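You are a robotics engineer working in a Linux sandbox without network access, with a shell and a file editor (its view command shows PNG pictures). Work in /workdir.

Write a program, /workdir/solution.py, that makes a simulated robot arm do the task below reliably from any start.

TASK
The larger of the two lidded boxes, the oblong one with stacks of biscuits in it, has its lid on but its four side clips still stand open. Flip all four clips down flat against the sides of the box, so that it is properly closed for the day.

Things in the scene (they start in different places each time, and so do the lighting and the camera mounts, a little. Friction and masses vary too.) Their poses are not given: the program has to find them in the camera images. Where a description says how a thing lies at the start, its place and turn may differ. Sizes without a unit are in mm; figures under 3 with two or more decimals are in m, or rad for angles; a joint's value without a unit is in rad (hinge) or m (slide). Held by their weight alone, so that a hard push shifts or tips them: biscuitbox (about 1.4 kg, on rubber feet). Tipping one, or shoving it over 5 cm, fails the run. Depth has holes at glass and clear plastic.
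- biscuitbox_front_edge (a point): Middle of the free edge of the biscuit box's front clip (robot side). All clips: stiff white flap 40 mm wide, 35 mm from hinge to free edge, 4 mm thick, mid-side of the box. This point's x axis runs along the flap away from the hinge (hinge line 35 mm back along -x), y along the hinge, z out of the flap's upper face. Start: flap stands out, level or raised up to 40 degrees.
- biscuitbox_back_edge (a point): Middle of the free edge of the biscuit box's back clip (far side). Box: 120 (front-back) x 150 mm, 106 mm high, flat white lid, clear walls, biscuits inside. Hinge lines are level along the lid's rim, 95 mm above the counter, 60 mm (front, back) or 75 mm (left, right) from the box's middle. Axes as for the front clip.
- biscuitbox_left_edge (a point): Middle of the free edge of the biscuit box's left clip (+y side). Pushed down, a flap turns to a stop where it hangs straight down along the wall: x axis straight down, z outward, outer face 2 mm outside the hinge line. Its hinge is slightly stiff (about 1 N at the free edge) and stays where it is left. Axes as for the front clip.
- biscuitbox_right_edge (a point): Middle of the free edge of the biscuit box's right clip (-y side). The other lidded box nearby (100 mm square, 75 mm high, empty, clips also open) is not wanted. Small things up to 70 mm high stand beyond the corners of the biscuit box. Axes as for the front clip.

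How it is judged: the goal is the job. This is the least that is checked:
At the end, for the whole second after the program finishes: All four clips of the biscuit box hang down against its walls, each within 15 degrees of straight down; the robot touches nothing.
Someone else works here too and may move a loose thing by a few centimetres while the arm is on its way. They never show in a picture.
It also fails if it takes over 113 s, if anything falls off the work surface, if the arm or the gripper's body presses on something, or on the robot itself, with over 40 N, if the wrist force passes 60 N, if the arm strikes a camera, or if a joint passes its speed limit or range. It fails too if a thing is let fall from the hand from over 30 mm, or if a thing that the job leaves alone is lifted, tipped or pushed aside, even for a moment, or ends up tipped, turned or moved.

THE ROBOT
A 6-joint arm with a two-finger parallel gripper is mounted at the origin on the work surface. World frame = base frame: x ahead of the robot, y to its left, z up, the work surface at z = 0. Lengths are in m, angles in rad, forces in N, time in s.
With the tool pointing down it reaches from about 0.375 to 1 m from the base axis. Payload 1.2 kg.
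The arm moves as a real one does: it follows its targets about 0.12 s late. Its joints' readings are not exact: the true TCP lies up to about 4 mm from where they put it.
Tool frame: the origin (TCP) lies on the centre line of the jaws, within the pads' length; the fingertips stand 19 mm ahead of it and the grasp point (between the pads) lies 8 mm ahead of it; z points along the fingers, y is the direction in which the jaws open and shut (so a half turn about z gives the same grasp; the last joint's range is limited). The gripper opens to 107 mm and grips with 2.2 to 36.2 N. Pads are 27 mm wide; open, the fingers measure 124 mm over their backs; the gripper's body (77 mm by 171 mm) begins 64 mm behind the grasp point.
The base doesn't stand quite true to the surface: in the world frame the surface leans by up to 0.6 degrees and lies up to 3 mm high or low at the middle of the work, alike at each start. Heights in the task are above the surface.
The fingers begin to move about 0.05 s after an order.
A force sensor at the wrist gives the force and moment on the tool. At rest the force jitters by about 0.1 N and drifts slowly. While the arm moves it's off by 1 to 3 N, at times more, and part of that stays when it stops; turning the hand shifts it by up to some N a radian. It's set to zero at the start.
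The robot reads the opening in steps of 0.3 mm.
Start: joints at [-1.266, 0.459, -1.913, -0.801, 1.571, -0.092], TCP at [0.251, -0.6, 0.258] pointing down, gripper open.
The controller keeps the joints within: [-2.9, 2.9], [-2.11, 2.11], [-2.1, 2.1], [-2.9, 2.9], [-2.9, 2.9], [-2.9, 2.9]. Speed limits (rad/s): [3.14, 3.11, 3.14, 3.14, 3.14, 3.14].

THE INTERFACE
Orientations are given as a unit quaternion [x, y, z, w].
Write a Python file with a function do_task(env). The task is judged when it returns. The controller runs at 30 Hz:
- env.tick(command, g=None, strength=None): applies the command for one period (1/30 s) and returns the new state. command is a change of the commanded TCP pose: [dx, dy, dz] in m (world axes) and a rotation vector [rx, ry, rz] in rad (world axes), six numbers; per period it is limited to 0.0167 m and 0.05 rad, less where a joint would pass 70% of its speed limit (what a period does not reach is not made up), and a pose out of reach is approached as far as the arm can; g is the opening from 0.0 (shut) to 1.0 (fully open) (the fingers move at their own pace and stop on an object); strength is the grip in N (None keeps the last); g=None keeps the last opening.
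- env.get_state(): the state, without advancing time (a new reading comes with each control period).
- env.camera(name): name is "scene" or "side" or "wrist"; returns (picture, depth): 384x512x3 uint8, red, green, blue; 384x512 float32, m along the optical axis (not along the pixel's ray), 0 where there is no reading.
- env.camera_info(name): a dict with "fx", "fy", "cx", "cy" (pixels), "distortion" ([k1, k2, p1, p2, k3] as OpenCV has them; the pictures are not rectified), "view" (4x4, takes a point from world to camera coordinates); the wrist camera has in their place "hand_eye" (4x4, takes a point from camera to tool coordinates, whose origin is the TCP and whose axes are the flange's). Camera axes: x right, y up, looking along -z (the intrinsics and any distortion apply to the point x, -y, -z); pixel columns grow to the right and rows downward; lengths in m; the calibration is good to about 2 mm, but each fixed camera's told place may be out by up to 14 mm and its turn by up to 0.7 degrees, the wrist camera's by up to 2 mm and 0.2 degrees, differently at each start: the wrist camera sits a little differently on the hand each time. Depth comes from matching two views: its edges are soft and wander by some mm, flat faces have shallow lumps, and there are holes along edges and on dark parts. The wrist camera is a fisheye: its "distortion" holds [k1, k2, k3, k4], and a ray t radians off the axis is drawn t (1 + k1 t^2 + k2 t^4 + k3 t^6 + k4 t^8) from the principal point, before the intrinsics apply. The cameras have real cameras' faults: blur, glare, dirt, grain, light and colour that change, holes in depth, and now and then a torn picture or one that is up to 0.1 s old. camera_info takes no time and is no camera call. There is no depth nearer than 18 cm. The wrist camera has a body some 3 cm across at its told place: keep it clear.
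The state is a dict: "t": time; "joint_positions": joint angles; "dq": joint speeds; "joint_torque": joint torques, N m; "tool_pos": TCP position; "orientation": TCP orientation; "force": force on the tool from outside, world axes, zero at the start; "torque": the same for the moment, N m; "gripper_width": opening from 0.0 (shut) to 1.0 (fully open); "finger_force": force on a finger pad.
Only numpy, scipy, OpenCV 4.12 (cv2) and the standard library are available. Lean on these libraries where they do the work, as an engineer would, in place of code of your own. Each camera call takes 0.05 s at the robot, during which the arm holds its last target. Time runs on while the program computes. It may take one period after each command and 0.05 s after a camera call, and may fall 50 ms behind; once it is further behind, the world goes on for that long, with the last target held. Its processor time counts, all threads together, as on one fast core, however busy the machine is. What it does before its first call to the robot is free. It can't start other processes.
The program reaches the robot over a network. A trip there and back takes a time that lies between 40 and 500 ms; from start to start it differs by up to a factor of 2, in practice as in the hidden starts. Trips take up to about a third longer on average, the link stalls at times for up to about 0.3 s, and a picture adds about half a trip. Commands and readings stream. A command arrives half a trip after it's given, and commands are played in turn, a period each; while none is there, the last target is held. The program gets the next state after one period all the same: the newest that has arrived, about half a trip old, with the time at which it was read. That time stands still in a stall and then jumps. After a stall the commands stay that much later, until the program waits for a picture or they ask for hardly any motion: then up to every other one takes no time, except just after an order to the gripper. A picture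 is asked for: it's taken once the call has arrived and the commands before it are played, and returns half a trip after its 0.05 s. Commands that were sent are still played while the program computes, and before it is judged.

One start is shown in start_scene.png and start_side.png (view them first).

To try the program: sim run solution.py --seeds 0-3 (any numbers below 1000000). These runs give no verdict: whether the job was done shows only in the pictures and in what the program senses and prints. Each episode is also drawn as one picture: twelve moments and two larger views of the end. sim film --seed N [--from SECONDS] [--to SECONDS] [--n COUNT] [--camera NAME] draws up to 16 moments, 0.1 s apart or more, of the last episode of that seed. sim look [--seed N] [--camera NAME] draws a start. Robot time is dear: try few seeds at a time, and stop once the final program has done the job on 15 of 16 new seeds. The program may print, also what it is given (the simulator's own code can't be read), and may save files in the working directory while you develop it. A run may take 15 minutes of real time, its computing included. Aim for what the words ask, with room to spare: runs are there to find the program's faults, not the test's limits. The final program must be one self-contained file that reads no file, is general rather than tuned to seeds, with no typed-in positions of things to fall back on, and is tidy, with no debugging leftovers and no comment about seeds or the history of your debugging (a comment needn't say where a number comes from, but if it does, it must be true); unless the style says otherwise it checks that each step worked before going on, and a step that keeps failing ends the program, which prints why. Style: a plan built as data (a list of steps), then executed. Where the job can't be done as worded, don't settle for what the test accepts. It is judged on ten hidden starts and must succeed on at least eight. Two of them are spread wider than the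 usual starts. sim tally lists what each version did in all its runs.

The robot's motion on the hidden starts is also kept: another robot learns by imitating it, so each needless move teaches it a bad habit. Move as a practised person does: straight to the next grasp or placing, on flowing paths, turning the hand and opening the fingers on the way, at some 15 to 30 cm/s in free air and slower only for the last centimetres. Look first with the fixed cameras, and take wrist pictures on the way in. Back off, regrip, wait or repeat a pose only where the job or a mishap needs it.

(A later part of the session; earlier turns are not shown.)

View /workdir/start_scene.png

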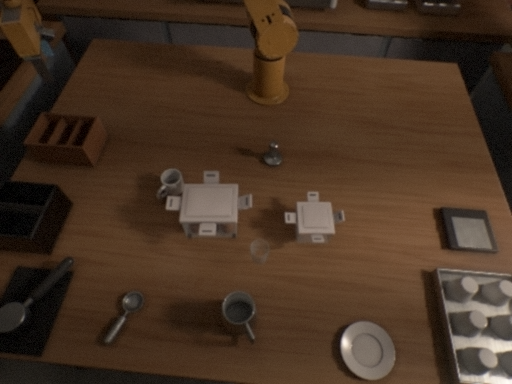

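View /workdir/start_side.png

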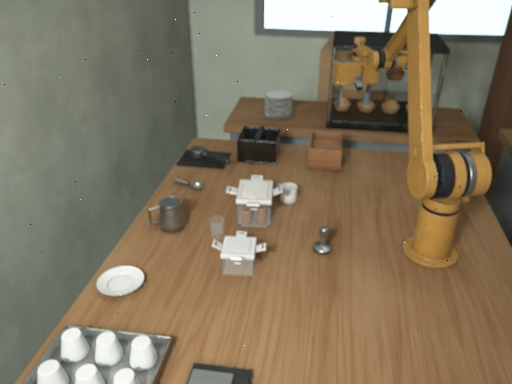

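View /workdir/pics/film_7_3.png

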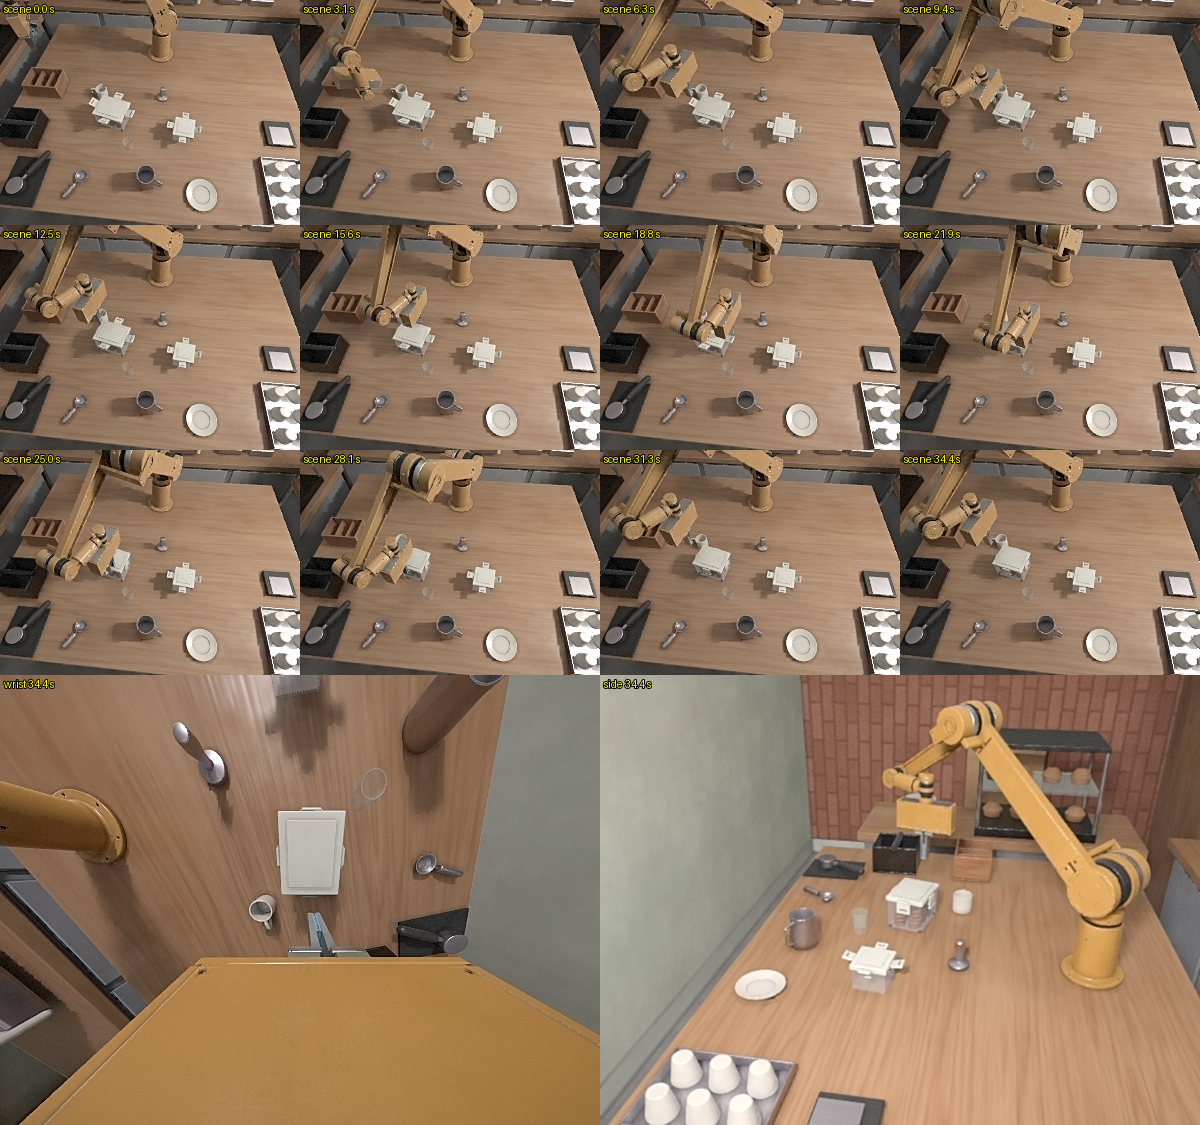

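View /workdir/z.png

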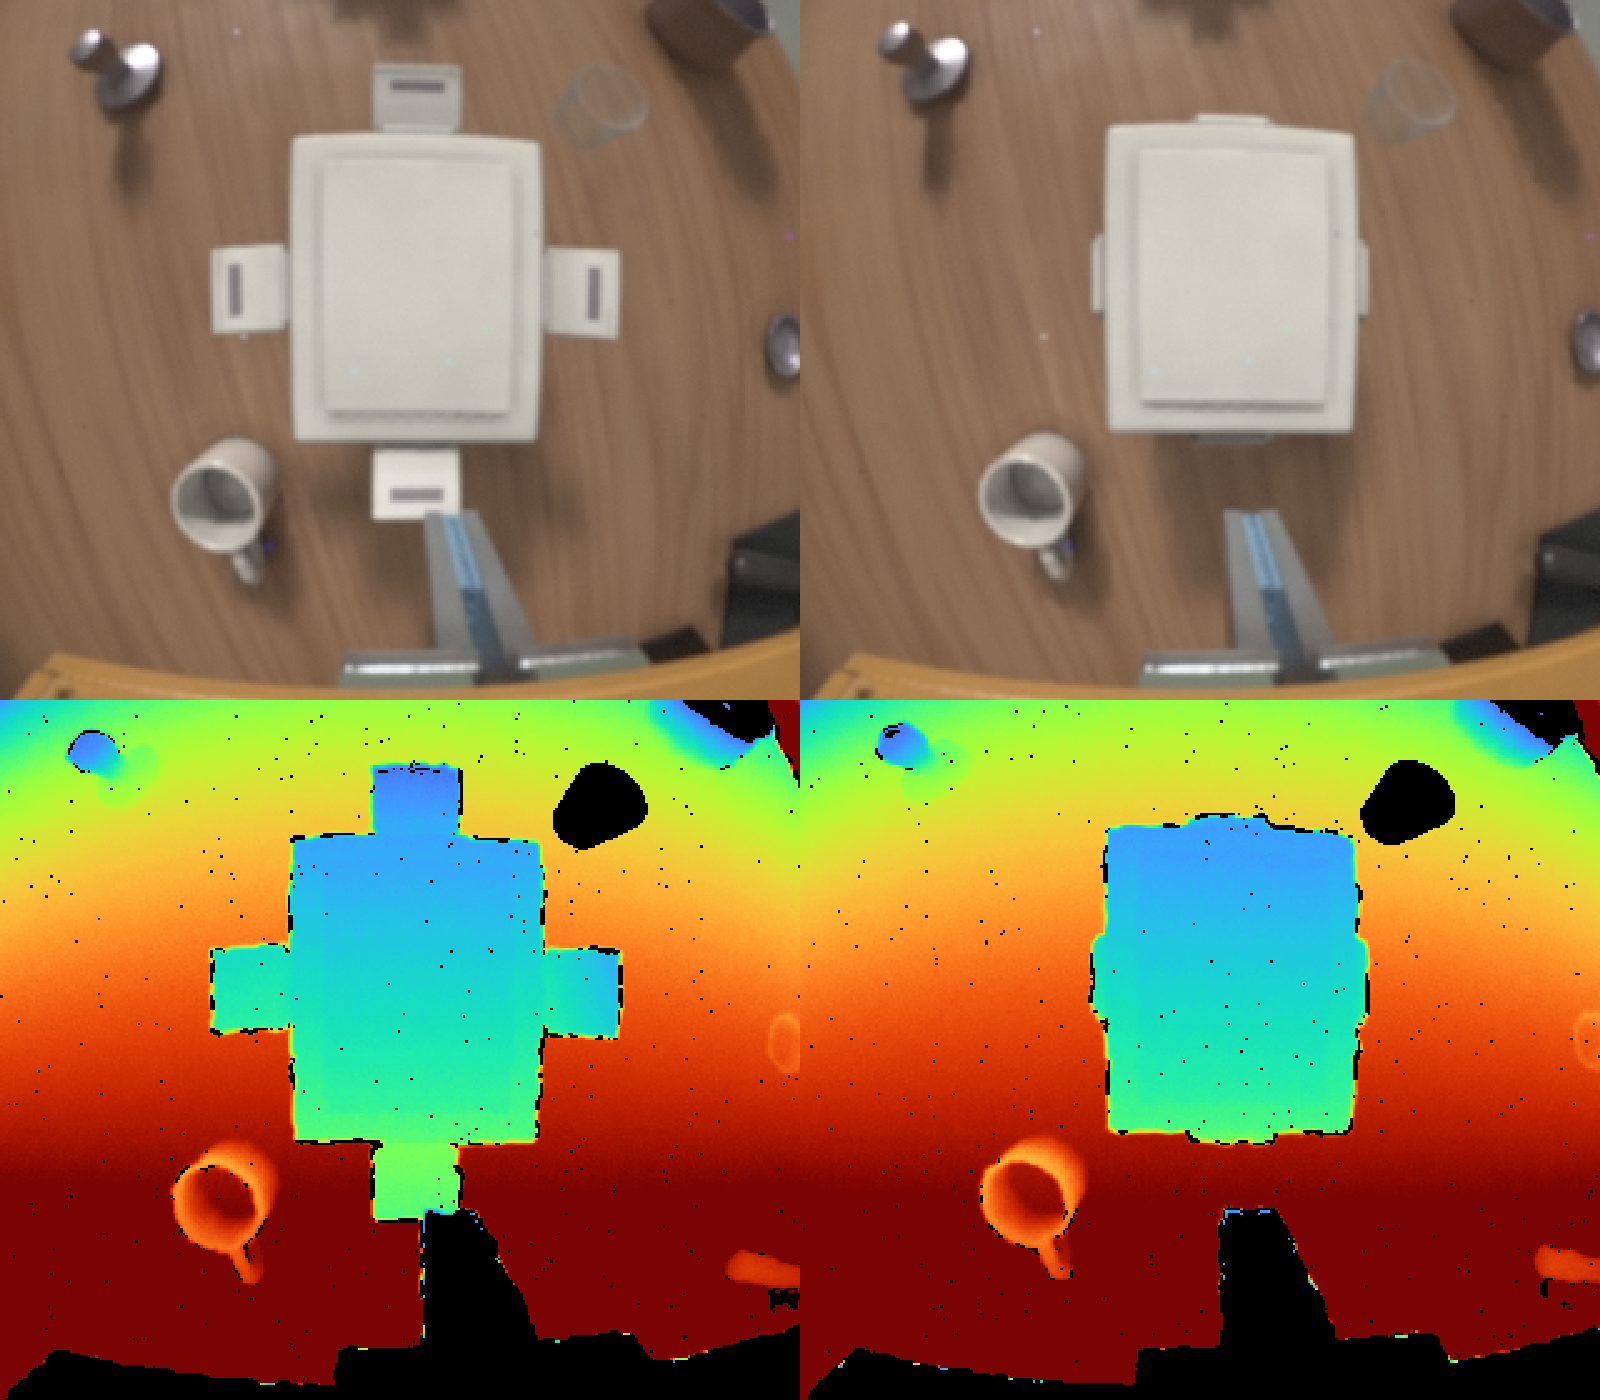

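Create /workdir/solution.py:
```python
"""Close the four side clips of the biscuit box.

A fixed camera finds the lid and the wrist camera measures it from above the first
clip. The shut fingers then go once round the box, sweeping each clip down about its
hinge and pressing until its stop is felt. A last wrist picture checks the result.

With the wrist as it starts, the elbow's range keeps a downward hand too far from the
base to get in front of the box, so the wrist turns over during the approach.

Units are m, rad, N and s. The arm is steered by the point between its fingertips.
"""
from collections import Counter, deque
from dataclasses import dataclass

import cv2
import numpy as np
from scipy.interpolate import BSpline
from scipy.optimize import least_squares
from scipy.spatial.transform import Rotation

# The box. Its frame has x pointing away from the robot and z = 0 at the hinge lines.
SIDES = {"right": (0, -1), "back": (1, 0), "left": (0, 1), "front": (-1, 0)}
HINGE_HALF = np.array([0.060, 0.075])
LID_INSET = 0.005           # the lid's outline lies this far inside the hinge lines
HINGE_HEIGHT, RIM_HEIGHT, LID_HEIGHT = 0.095, 0.103, 0.106
CLIP_LENGTH, CLIP_HALF_WIDTH, CLIP_HALF_THICKNESS = 0.035, 0.020, 0.002

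# The robot.
PERIOD = 1 / 30
TIP = np.array([0, 0, 0.019])               # fingertips in the tool frame
FINGERS_HALF = np.array([0.009, 0.0135])    # shut fingers, along the box's x and y
SHOULDER, OFFSET, UPPER_ARM, FOREARM, WRIST, HAND = 0.2636, 0.06, 0.5184, 0.37915, 0.1538, 0.2178
FLANGE = Rotation.from_matrix([[0, -1, 0], [0, 0, -1], [1, 0, 0]])
TURNED_PITCH, TURNED_ROLL = 1.5 * np.pi, -0.5 * np.pi   # hand down, wrist turned over
LEAN_RADII, LEANS = (0.675, 0.765), (0.0, 0.24)         # keeps joint 4 in range far out

# Motion and touch.
FREE_SPEED, SWEEP_SPEED, LANDING_SPEED, PRESS_SPEED = 0.25, 0.09, 0.03, 0.0025
TURN_SPEED, ACCELERATION = 1.35, 0.6
SWEEP_RADIUS = 0.022        # hinge to fingertip; keeps the tips above the small things
TRAVEL_HEIGHT = 0.044       # fingertips above the hinges between clips
VIEW_POINT = np.array([0.0, -0.095, 0.083])     # puts the wrist camera over the lid
STOP_FORCE = 3.5            # more than the hinge takes, less than slides the box
STOP_RANGE = 0.005          # the stop must be felt this near to where it is expected
ARM_GIVE = 0.0013           # how far the arm yields at the end of a press
BUMP_FORCE = 18.0
SETTLE_PERIODS = 6
TRIES = 3

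# Vision.
WORK_AREA = np.array([[0.25, -0.45], [0.85, 0.45]])
CELL = 0.004
MIN_LID_MATCH = 0.7
CLIP_ZONE = CLIP_HALF_WIDTH + 0.006     # part of each side where a clip hides the outline
MIN_CLIP_PIXELS = 40

PLAN = [
    ("find_box",),
    ("approach",),
    ("measure_box",),
    *[("close_clip", side) for side in SIDES],
    ("withdraw",),
    ("inspect",),
]


class Setback(Exception):
    """A step did not work. `remedy` lists the steps to take before it is tried again."""

    def __init__(self, reason, remedy=()):
        super().__init__(reason)
        self.remedy = list(remedy)


def turn(angle):
    """Rotation matrix in the plane."""
    c, s = np.cos(angle), np.sin(angle)
    return np.array([[c, -s], [s, c]])


@dataclass
class Box:
    origin: np.ndarray      # middle of the box at the height of the hinge lines
    yaw: float
    half: np.ndarray        # middle to hinge line, along the box's x and y

    def to_world(self, points):
        return Rotation.from_euler("z", self.yaw).apply(points) + self.origin

    def to_local(self, points):
        return Rotation.from_euler("z", -self.yaw).apply(points - self.origin)

    def normal(self, side):
        return np.append(turn(self.yaw) @ SIDES[side], 0.0)

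    def beside(self, side, gap, height):
        """Local fingertip point with the fingers' near face `gap` outside a hinge line."""
        return np.append(np.multiply(SIDES[side], self.half + FINGERS_HALF + gap), height)

    def facing(self, heading):
        """The same box, with its frame turned by quarters to lie nearest to `heading`."""
        quarters = round((heading - self.yaw) / (np.pi / 2))
        return Box(self.origin, self.yaw + quarters * np.pi / 2, np.roll(self.half, quarters))


# ---------------------------------------------------------------------------- vision

class View:
    """One depth picture, as world points and their heights above the counter."""

    def __init__(self, env, camera):
        _, depth = env.camera(camera)
        info = env.camera_info(camera)
        if "hand_eye" in info:
            state = env.get_state()
            tool = np.eye(4)
            tool[:3, :3] = Rotation.from_quat(state["orientation"]).as_matrix()
            tool[:3, 3] = state["tool_pos"]
            pose, undistort = tool @ info["hand_eye"], cv2.fisheye.undistortPoints
        else:
            pose, undistort = np.linalg.inv(info["view"]), cv2.undistortPoints
        intrinsics = np.array([[info["fx"], 0, info["cx"]], [0, info["fy"], info["cy"]], [0, 0, 1]])
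        pixels = np.dstack(np.indices(depth.shape, float)[::-1]).reshape(-1, 1, 2)
        flat = undistort(pixels, intrinsics, np.asarray(info["distortion"], float))
        flat = flat.reshape(*depth.shape, 2)
        self.eye = pose[:3, 3]
        self.rays = np.dstack([flat[..., 0], -flat[..., 1], -np.ones(depth.shape)]) @ pose[:3, :3].T
        self.points = self.eye + self.rays * depth[..., None]
        xy = self.points[..., :2]
        valid = (depth > 0) & ((xy > WORK_AREA[0]) & (xy < WORK_AREA[1])).all(axis=-1)
        if valid.sum() < 2000:
            raise Setback(f"the {camera} camera has no depth over the work area")
        counter = self._fit_counter(self.points[valid][::7])
        self.heights = np.where(valid, self.points[..., 2] - xy @ counter[:2] - counter[2], np.nan)

    @staticmethod
    def _fit_counter(points):
        """Plane z = a x + b y + c through the counter, as (a, b, c)."""
        design, z = np.c_[points[:, :2], np.ones(len(points))], points[:, 2]
        plane = np.array([0, 0, np.median(z[z <= np.percentile(z, 70)])])
        for tolerance in (0.02, 0.01, 0.006):
            near = abs(z - design @ plane) < tolerance
            plane = np.linalg.lstsq(design[near], z[near], rcond=None)[0]
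        return plane

    def find_box(self):
        """The biscuit box, recognised by the height and size of its lid."""
        top = abs(self.heights - RIM_HEIGHT) < 0.012
        pose, match = self._match_lid(self.points[top][:, :2])
        if match < MIN_LID_MATCH:
            raise Setback(f"nothing looks like the biscuit box's lid (best match {match:.2f})")
        lid = self.points[top]
        lid_z = np.median(lid[outside_lid(lid[:, :2], pose) < -0.02, 2])
        outline = self._outline(top, lid_z - LID_HEIGHT + RIM_HEIGHT)
        fit = np.append(pose, 0.0)      # the last entry is the outline's swelling

        def misfit(guess, points):
            return outside_lid(points, guess[:3]) - guess[3]

        for gate in (0.012, 0.006):
            bare = abs((outline - fit[:2]) @ turn(fit[2])).min(axis=1) > CLIP_ZONE
            edge = outline[bare & (abs(misfit(fit, outline)) < gate)]
            if len(edge) < 25:
                raise Setback("too little of the lid's outline can be seen")
            fit = least_squares(misfit, fit, args=(edge,), loss="soft_l1", f_scale=0.001,
                                x_scale=[1, 1, 15, 1]).x
        return Box(np.append(fit[:2], lid_z - LID_HEIGHT + HINGE_HEIGHT), fit[2], HINGE_HALF)

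    @staticmethod
    def _match_lid(xy):
        """Best (x, y, yaw) of a lid-sized rectangle on these points, and its score up to 1."""
        shape = np.ceil((WORK_AREA[1] - WORK_AREA[0]) / CELL).astype(int) + 1
        grid = np.zeros(shape, np.float32)
        grid[tuple(((xy - WORK_AREA[0]) / CELL).astype(int).T)] = 1
        grid = cv2.morphologyEx(grid, cv2.MORPH_CLOSE, np.ones((3, 3)))
        reach = int(0.12 / CELL)
        cells = (np.dstack(np.indices((2 * reach + 1,) * 2)) - reach) * CELL
        best_pose, best_score = None, -np.inf
        for yaw in np.radians(np.arange(-90, 90, 5)):
            distance = outside_lid(cells, (0, 0, yaw))
            bare = abs(cells @ turn(yaw)).min(axis=-1) > CLIP_ZONE
            inside, around = distance < 0, bare & (distance > CELL) & (distance < 7 * CELL)
            template = np.float32(inside / inside.sum() - around / around.sum())
            _, score, _, corner = cv2.minMaxLoc(cv2.matchTemplate(grid, template, cv2.TM_CCORR))
            if score > best_score:
                middle = WORK_AREA[0] + (np.array(corner[::-1]) + reach + 0.5) * CELL
                best_pose, best_score = np.append(middle, yaw), score
        return best_pose, best_score

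    def _outline(self, mask, z):
        """Where the rays through the border of a mask meet the level plane at `z`."""
        mask = cv2.morphologyEx(np.uint8(mask), cv2.MORPH_CLOSE, np.ones((3, 3)))
        contours, _ = cv2.findContours(mask, cv2.RETR_EXTERNAL, cv2.CHAIN_APPROX_NONE)
        columns, rows = np.vstack(contours)[:, 0].T
        rays = self.rays[rows, columns]
        return self.eye[:2] + rays[:, :2] * (z - self.eye[2]) / rays[:, 2:]

    def open_clips(self, box):
        """The sides on which a clip is seen standing out from the wall."""
        local = box.to_local(self.points.reshape(-1, 3)).reshape(self.points.shape)
        found = []
        for side, normal in SIDES.items():
            out = local[..., :2] @ normal - box.half @ np.abs(normal)
            along = local[..., :2] @ normal[::-1]
            clip = (np.isfinite(self.heights) & (out > 0.006) & (abs(along) < CLIP_HALF_WIDTH)
                    & (np.hypot(out, local[..., 2]) < CLIP_LENGTH + 0.002))
            solid = cv2.morphologyEx(np.uint8(clip), cv2.MORPH_OPEN, np.ones((3, 3)))
            if solid.sum() > MIN_CLIP_PIXELS:
                found.append(side)
        return found


def outside_lid(xy, pose):
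    """How far points lie outside the outline of a lid at pose (x, y, yaw)."""
    local = (xy - np.asarray(pose[:2])) @ turn(pose[2])
    return (abs(local) - (HINGE_HALF - LID_INSET)).max(axis=-1)


# ---------------------------------------------------------------------------- paths

def smoothstep(x):
    x = np.clip(x, 0, 1)
    return x * x * (3 - 2 * x)


def hand_down(tips, box):
    """Hand orientations for working on the box, jaws along its x; leaning only far out."""
    radius = np.hypot(tips[:, 0], tips[:, 1])
    lean = np.interp(radius, LEAN_RADII, LEANS)
    axes = np.cross(tips, [0, 0, 1]) / radius[:, None]
    upright = Rotation.from_euler("xz", [np.pi, box.yaw + np.pi / 2])
    return Rotation.from_rotvec(axes * lean[:, None]) * upright


def hand_orientation(tips, pitch, roll, spin):
    """Hand orientations at `tips`, given the wrist link's pitch and joints 5 and 6."""
    wrist = Rotation.from_euler("YZ", np.c_[pitch, roll])
    sideways = OFFSET + wrist.apply([0, -HAND, 0])[:, 1]
    base = np.arctan2(tips[:, 1], tips[:, 0]) - np.arcsin(sideways / np.hypot(*tips[:, :2].T))
    return Rotation.from_euler("z", base) * wrist * Rotation.from_euler("y", -spin) * FLANGE


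def turn_over_path(joints, start, box):
    """Fingertip points and hand orientations on an arc about the base to the view point."""
    goal = box.to_world(VIEW_POINT)
    share = np.linspace(0, 1, 301)

    def blend(first, last, weight):
        return first + (last - first) * weight

    bearing = blend(np.arctan2(start[1], start[0]), np.arctan2(goal[1], goal[0]), share)
    radius = blend(np.hypot(*start[:2]), np.hypot(*goal[:2]), share ** 1.5)
    tips = np.c_[radius * np.cos(bearing), radius * np.sin(bearing),
                 blend(start[2], goal[2], share ** 3)]

    # Joints 4 and 6 are parallel where joint 5 passes zero, so they pause there.
    swing = (2 * share - 1) - 0.1 * np.tanh((2 * share - 1) / 0.1)
    swing = (swing / swing[-1] + 1) / 2
    goal_spin = bearing[-1] - np.arcsin(OFFSET / radius[-1]) + np.pi / 2 - box.yaw
    return tips, hand_orientation(tips,
                                  blend(joints[1] - joints[2] + joints[3], TURNED_PITCH, swing),
                                  blend(joints[4], TURNED_ROLL, share),
                                  blend(joints[5], goal_spin, swing))


def clip_sweep(box, side):
    """Local guide points (x, y, z, speed) that fold a clip down with little sliding on it."""
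    guide = [(0.0, TRAVEL_HEIGHT, FREE_SPEED)]
    # Above level, the flat ends of the fingers ride on the clip's free edge.
    for angle in np.radians([48, 32, 16]):
        guide.append((SWEEP_RADIUS - CLIP_LENGTH * (1 - np.cos(angle)),
                      CLIP_LENGTH * np.sin(angle) + CLIP_HALF_THICKNESS, SWEEP_SPEED))
    # Below level, their near corner circles the hinge on the clip's upper face.
    for angle, speed in zip(np.radians([0, 24, 48, 72, 90]), [SWEEP_SPEED] * 4 + [LANDING_SPEED]):
        guide.append((*turn(-angle) @ (SWEEP_RADIUS, CLIP_HALF_THICKNESS), speed))
    return [np.append(box.beside(side, gap, height), speed) for gap, height, speed in guide]


def rounded(guide):
    """Closely spaced points of a smooth curve from the first guide point to the last."""
    degree = min(3, len(guide) - 1)
    knots = np.pad(np.linspace(0, 1, len(guide) - degree + 1), degree, mode="edge")
    return BSpline(knots, np.array(guide), degree)(np.linspace(0, 1, 301))


def schedule(tips, rots, speeds):
    """The poses along a path for each control period, from rest to rest within the limits."""
    steps = np.diff(tips, axis=0)
    distances = np.linalg.norm(steps, axis=1) + 1e-9
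    turns = (rots[1:] * rots[:-1].inv()).as_rotvec()
    lengths = np.maximum(distances, np.linalg.norm(turns, axis=1) * FREE_SPEED / TURN_SPEED)
    bends = np.linalg.norm(np.diff(steps / distances[:, None], axis=0), axis=1)
    bend_speeds = lengths[1:] * np.sqrt(ACCELERATION / (distances[1:] * bends + 1e-12))
    limits = np.minimum(speeds, np.pad(bend_speeds, 1))
    travelled = np.append(0, np.cumsum(lengths))
    speed = np.sqrt((limits ** 2 + 2 * ACCELERATION * abs(travelled[:, None] - travelled)).min(axis=1))
    times = np.append(0, np.cumsum(2 * lengths / (speed[1:] + speed[:-1])))
    moments = np.linspace(0, times[-1], int(np.ceil(times[-1] / PERIOD)) + 1)[1:]
    place = np.interp(moments, times, np.arange(len(times)))
    index = np.minimum(place.astype(int), len(steps) - 1)
    part = (place - index)[:, None]
    return zip(tips[index] + part * steps[index], Rotation.from_rotvec(part * turns[index]) * rots[index])


# ---------------------------------------------------------------------------- the arm

class Arm:
    """Streams poses to the controller, fingers shut, and remembers the commanded pose."""

    def __init__(self, env):
        self.env = env
        self.tip, self.rot = self.pose(env.get_state())
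        self.rest_force = np.zeros(3)

    @staticmethod
    def pose(state):
        rot = Rotation.from_quat(state["orientation"])
        return state["tool_pos"] + rot.apply(TIP), rot

    def step(self, tip, rot):
        shift = (tip - rot.apply(TIP)) - (self.tip - self.rot.apply(TIP))
        command = np.r_[shift, (rot * self.rot.inv()).as_rotvec()]
        self.tip, self.rot = tip, rot
        return self.env.tick(command, 0.0)

    def follow(self, tips, rots, speeds):
        """Run along a path; False if it was broken off because the hand met something."""
        for tip, rot in schedule(tips, rots, speeds):
            if np.linalg.norm(self.step(tip, rot)["force"] - self.rest_force) > BUMP_FORCE:
                return False
        return True

    def press(self, normal):
        """Creep against `normal` until a firm stop is felt; False if there is none in range."""
        start, firm_readings = self.tip, set()
        while (start - self.tip) @ normal < STOP_RANGE:
            state = self.step(self.tip - normal * PRESS_SPEED * PERIOD, self.rot)
            arrived = (self.pose(state)[0] - start) @ normal < STOP_RANGE
            if arrived and (state["force"] - self.rest_force) @ normal > STOP_FORCE:
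                firm_readings.add(state["t"])
            else:
                firm_readings.clear()
            if len(firm_readings) >= 2:
                return True
        return False

    def wrist_view(self):
        """Take a wrist picture at rest, and renew the force zero and the remembered pose."""
        for _ in range(SETTLE_PERIODS):
            self.step(self.tip, self.rot)
        view = View(self.env, "wrist")
        state = self.env.get_state()
        self.rest_force = np.array(state["force"])
        tip, rot = self.pose(state)
        if np.linalg.norm(tip - self.tip) > 0.003 or (rot * self.rot.inv()).magnitude() > 0.02:
            self.tip, self.rot = tip, rot
        return view


# ---------------------------------------------------------------------------- the steps

class Job:
    """The steps named in PLAN. Each raises Setback if it did not work."""

    LOOK_AGAIN = [("withdraw",), ("measure_box",)]

    def __init__(self, env):
        self.env = env
        self.arm = Arm(env)
        self.cameras = deque(["scene", "side"])
        self.box = None
        self.at_side = None     # the side beside which the fingers are lowered, if any

    def find_box(self):
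        camera = self.cameras[0]
        self.cameras.rotate()
        box = View(self.env, camera).find_box()
        self.box = box.facing(np.arctan2(box.origin[1], box.origin[0]))

    def approach(self):
        joints = self.env.get_state()["joint_positions"]
        self.arm.tip, self.arm.rot = self.arm.pose(self.env.get_state())
        if not self.arm.follow(*turn_over_path(joints, self.arm.tip, self.box), FREE_SPEED):
            raise Setback("the hand met something on the way to the box")

    def measure_box(self):
        self._look()
        if self.env.get_state()["joint_positions"][4] > 0:
            raise Setback("the wrist has not turned over", [("approach",)])
        if np.linalg.norm(self.box.to_local(self.arm.tip) - VIEW_POINT) > 0.06:
            raise Setback("the box is too far off the middle of the view", [("withdraw",)])

    def close_clip(self, side):
        self._travel(clip_sweep(self.box, side), side)
        normal, expected = self.box.normal(side), self.arm.tip
        if not self.arm.press(normal):
            raise Setback(f"no stop was felt behind the {side} clip", self.LOOK_AGAIN)
        shift = (self.arm.tip - expected) @ normal + ARM_GIVE
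        self.box.origin = self.box.origin + shift * normal
        print(f"{side} clip pressed home")

    def withdraw(self):
        self._travel([np.append(VIEW_POINT, FREE_SPEED)], None)

    def inspect(self):
        still_open = self._look().open_clips(self.box)
        if still_open:
            remedy = [("close_clip", side) for side in still_open] + [("withdraw",)]
            raise Setback(f"clips still stand out: {', '.join(still_open)}", remedy)

    def _look(self):
        """Renew the box's pose from a wrist picture, and return that picture."""
        view = self.arm.wrist_view()
        self.box = view.find_box().facing(self.box.yaw)
        return view

    def _travel(self, guide, side):
        """One flowing move: out and up from the last clip, if any, then along `guide`."""
        here = self.box.to_local(self.arm.tip)
        lead = [here]
        if self.at_side:
            x, y = here[:2] + 0.008 * np.array(SIDES[self.at_side])
            lead += [(x, y, here[2] + 0.003), (x, y, max(here[2], 0.012)), (x, y, TRAVEL_HEIGHT)]
        curve = rounded([np.append(point, FREE_SPEED) for point in lead] + guide)
        tips = self.box.to_world(curve[:, :3])
        rots = hand_down(tips, self.box)
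        # Whatever turn the hand still needs is made high up, on the first third of the way.
        offset = (self.arm.rot * rots[0].inv()).as_rotvec()
        fade = 1 - smoothstep(np.linspace(0, 3, len(tips)))
        rots = Rotation.from_rotvec(fade[:, None] * offset) * rots
        self.at_side = side
        if not self.arm.follow(tips, rots, curve[:, 3]):
            raise Setback("the hand met something hard", self.LOOK_AGAIN)


def do_task(env):
    job = Job(env)
    steps, failures = deque(PLAN), Counter()
    while steps:
        step = steps.popleft()
        try:
            getattr(job, step[0])(*step[1:])
        except Setback as setback:
            failures[step] += 1
            if failures[step] >= TRIES:
                print(f"Giving up: '{' '.join(step)}' failed {TRIES} times: {setback}")
                return
            print(f"'{' '.join(step)}' failed and will be tried again: {setback}")
            steps.extendleft(reversed([*setback.remedy, step]))
    print("All four clips are closed.")
```

```bash
cd /workdir; cat > off.py <<'E'
# offline checks: perception on saved pictures, joint ranges and clearances along planned paths
import pickle,glob,numpy as np,solution as S,common as C
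from scipy.spatial.transform import Rotation as R
np.set_printoptions(precision=4,suppress=True,linewidth=160)
class E:
    def __init__(s,p): s.p=p
    def camera(s,n): return s.p['rgb'],s.p['depth']
    def camera_info(s,n): return s.p['info']
    def get_state(s): return s.p['state']
for f in ('p2','p3'):
  for p in pickle.load(open(f'data/{f}.pkl','rb'))[0]:
    try:
        v=S.View(E(p),p['name']); b=v.find_box().facing(0); print(p['name'],b,v.open_clips(b))
    except S.Setback as e: print(p['name'],e)
def ik(q,p,r):
    def err(q):
        a,b=C.fk(q); return np.r_[p-a,(r*b.inv()).as_rotvec()]
    for _ in range(4):
        e=err(q); J=np.array([(e-err(q+1e-6*np.eye(6)[i]))/1e-6 for i in range(6)]).T
        q=q+J.T@np.linalg.solve(J@J.T+1e-6*np.eye(6),e)
    return q
class Sim:
    def __init__(s):
        s.q=np.array([-1.2664,0.4585,-1.9129,-0.8,1.5708,-0.0924]); s.p,s.r=C.fk(s.q); s.Q=[s.q]; s.T=[]; s.cmd=[]; s.rots=[]
    def get_state(s): return dict(t=len(s.Q),joint_positions=s.q,tool_pos=s.p,orientation=s.r.as_quat(),force=np.zeros(3))
    def tick(s,c,g):
        s.cmd.append(c); s.p=s.p+c[:3]; s.r=R.from_rotvec(c[3:])*s.r; s.q=ik(s.q,s.p,s.r); s.Q.append(s.q); s.T.append(s.p+s.r.apply(S.TIP)); return s.get_state()
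for x,y,yaw in [(.52,.16,0),(.52,-.16,.6),(.43,.08,.7),(.42,.25,-.7),(.43,-.1,-.7),(.6,.24,-.7),(.62,-.24,-.37),(.66,.1,.15)]:
    e=Sim(); j=S.Job(e); j.box=S.Box(np.array([x,y,.095]),yaw,S.HINGE_HALF).facing(np.arctan2(y,x))
    j.approach(); n=[len(e.T)]; off=(e.r*S.hand_down(np.array([j.arm.tip]),j.box)[0].inv()).magnitude()
    for s in S.SIDES: j._travel(S.clip_sweep(j.box,s),s); n.append(len(e.T))
    j.withdraw(); n.append(len(e.T)); Q=np.array(e.Q); c=np.array(e.cmd)
    print((x,y,yaw),np.diff([0]+n)/30,'off %.3f'%off,'q3min %.3f q4max %.3f q5 %.2f q6max %.2f'%(Q[:,2].min(),Q[:,3].max(),Q[-1,4],Q[:,5].max()),'dq %.2f v %.3f w %.4f'%(abs(np.diff(Q,axis=0)).max()*30,np.linalg.norm(c[:,:3],axis=1).max()*30,np.linalg.norm(c[:,3:],axis=1).max()))
    if yaw==0:
        L=j.box.to_local(np.array(e.T)); v=np.linalg.norm(np.diff(L,axis=0),axis=1)*30
        for i in range(n[0],n[2],2): print((L[i]*1000).round(1),'%.3f'%v[i-1])
E
python3 off.py
```

```text
New file created successfully at /workdir/solution.py
```

```text
scene Box(origin=array([0.499 , 0.1845, 0.0899]), yaw=np.float64(-0.5219485604363603), half=array([0.06 , 0.075])) ['right', 'back', 'left', 'front']
wrist Box(origin=array([0.4998, 0.1726, 0.0952]), yaw=np.float64(-0.5274235407409811), half=array([0.06 , 0.075])) ['right', 'back', 'left', 'front']
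wrist Box(origin=array([0.4998, 0.1726, 0.0953]), yaw=np.float64(-0.5271900375344404), half=array([0.06 , 0.075])) ['right', 'back', 'left', 'front']
wrist Box(origin=array([0.5012, 0.2073, 0.0951]), yaw=np.float64(0.5483514957494344), half=array([0.075, 0.06 ])) ['right']
scene Box(origin=array([ 0.5122, -0.1947,  0.0917]), yaw=np.float64(-0.24154593320140652), half=array([0.06 , 0.075])) ['right', 'back', 'left', 'front']
wrist Box(origin=array([ 0.5045, -0.1979,  0.0956]), yaw=np.float64(-0.24492576683135564), half=array([0.06 , 0.075])) ['right', 'back', 'left', 'front']
wrist Box(origin=array([ 0.5047, -0.1975,  0.0954]), yaw=np.float64(-0.2428029203807576), half=array([0.06 , 0.075])) []
scene Box(origin=array([ 0.5134, -0.1953,  0.0918]), yaw=np.float64(-0.2412292011938506), half=array([0.06 , 0.075])) []
side Box(origin=array([ 0.5012, -0.172 ,  0.1128]), yaw=np.float64(-0.18235757407224792), half=array([0.06 , 0.075])) []
(0.52, 0.16, 0) [3.9333 1.3    2.0667 2.0667 2.0667 1.3   ] off 0.000 q3min -1.913 q4max 2.617 q5 -1.57 q6max 1.95 dq 1.45 v 0.253 w 0.0449
[  0.  -94.8  82.1] 0.028
[  0.  -94.5  80. ] 0.033
[  0.  -93.7  74.9] 0.089
[  0.  -92.8  67.1] 0.128
[  0.  -92.   56.6] 0.167
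[  0.  -92.3  45.1] 0.165
[  0.  -94.3  36.3] 0.126
[  0.  -98.3  29.4] 0.124
[   0.  -102.3   23.9] 0.096
[   0.  -105.6   18.9] 0.089
[   0.  -108.1   13.5] 0.089
[   0.  -109.6    7.7] 0.089
[   0.  -110.1    1.8] 0.089
[   0.  -109.6   -4.1] 0.089
[   0.  -107.6   -9.7] 0.089
[   0.  -104.1  -14.5] 0.089
[  0.  -99.6 -18.3] 0.087
[  0.  -95.1 -20.5] 0.071
[  0.  -91.8 -21.7] 0.046
[  0.  -90.5 -22. ] 0.012
[  0.  -91.7 -21.4] 0.025
[  0.  -94.5 -18.7] 0.069
[  0.  -97.  -12.6] 0.108
[  0.  -98.2  -3.5] 0.148
[  0.  -98.5   8.1] 0.182
[  0.2 -98.3  18.6] 0.148
[  1.2 -96.7  26.3] 0.110
[  3.5 -93.5  31.8] 0.102
[  7.4 -88.   36.2] 0.131
[ 13.2 -79.6  39.4] 0.170
[ 20.8 -68.9  41.5] 0.210
[ 29.9 -56.   42.7] 0.245
[ 39.4 -42.8  43.1] 0.244
[ 48.8 -29.9  42.7] 0.237
[ 57.4 -18.7  41.7] 0.203
[64.7 -9.9 39.9] 0.163
[70.7 -3.8 37.3] 0.124
[75.1 -0.7 33.9] 0.088
[78.9  0.  29.3] 0.099
[82.8  0.  23.9] 0.095
[86.1  0.  18.9] 0.089
[88.6  0.  13.5] 0.089
[90.1  0.   7.7] 0.089
[90.6  0.   1.8] 0.089
[90.1  0.  -4.1] 0.089
[88.1  0.  -9.7] 0.089
[ 84.6   0.  -14.5] 0.089
[ 80.1   0.  -18.3] 0.087
[ 75.6   0.  -20.5] 0.071
[ 72.3   0.  -21.7] 0.046
[ 71.   0. -22.] 0.014
(0.52, -0.16, 0.6) [3.7    1.3667 2.0667 2.0667 2.0667 1.3333] off 0.000 q3min -1.917 q4max 2.617 q5 -1.57 q6max 2.27 dq 1.55 v 0.249 w 0.0450
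(0.43, 0.08, 0.7) [4.0667 1.3    2.0667 2.0667 2.0667 1.3   ] off 0.000 q3min -1.962 q4max 2.433 q5 -1.57 q6max 1.15 dq 1.36 v 0.247 w 0.0446
(0.42, 0.25, -0.7) [4.2667 1.3667 2.0667 2.0667 2.0667 1.3333] off 0.000 q3min -1.913 q4max 2.514 q5 -1.57 q6max 1.30 dq 1.28 v 0.267 w 0.0447
(0.43, -0.1, -0.7) [3.7667 1.3    2.0667 2.0667 2.0667 1.3   ] off 0.000 q3min -2.043 q4max 2.380 q5 -1.57 q6max 2.12 dq 1.50 v 0.247 w 0.0447
(0.6, 0.24, -0.7) [4.3667 1.3667 2.0667 2.0667 2.0667 1.3333] off 0.056 q3min -1.913 q4max 2.944 q5 -1.58 q6max 1.12 dq 1.36 v 0.264 w 0.0450
(0.62, -0.24, -0.37) [3.7    1.3    2.0667 2.0667 2.0667 1.3   ] off 0.000 q3min -1.913 q4max 2.852 q5 -1.57 q6max 1.65 dq 1.62 v 0.247 w 0.0450
(0.66, 0.1, 0.15) [3.9    1.3    2.0667 2.0667 2.0667 1.3   ] off 0.000 q3min -1.913 q4max 2.861 q5 -1.57 q6max 1.65 dq 1.55 v 0.247 w 0.0449
```

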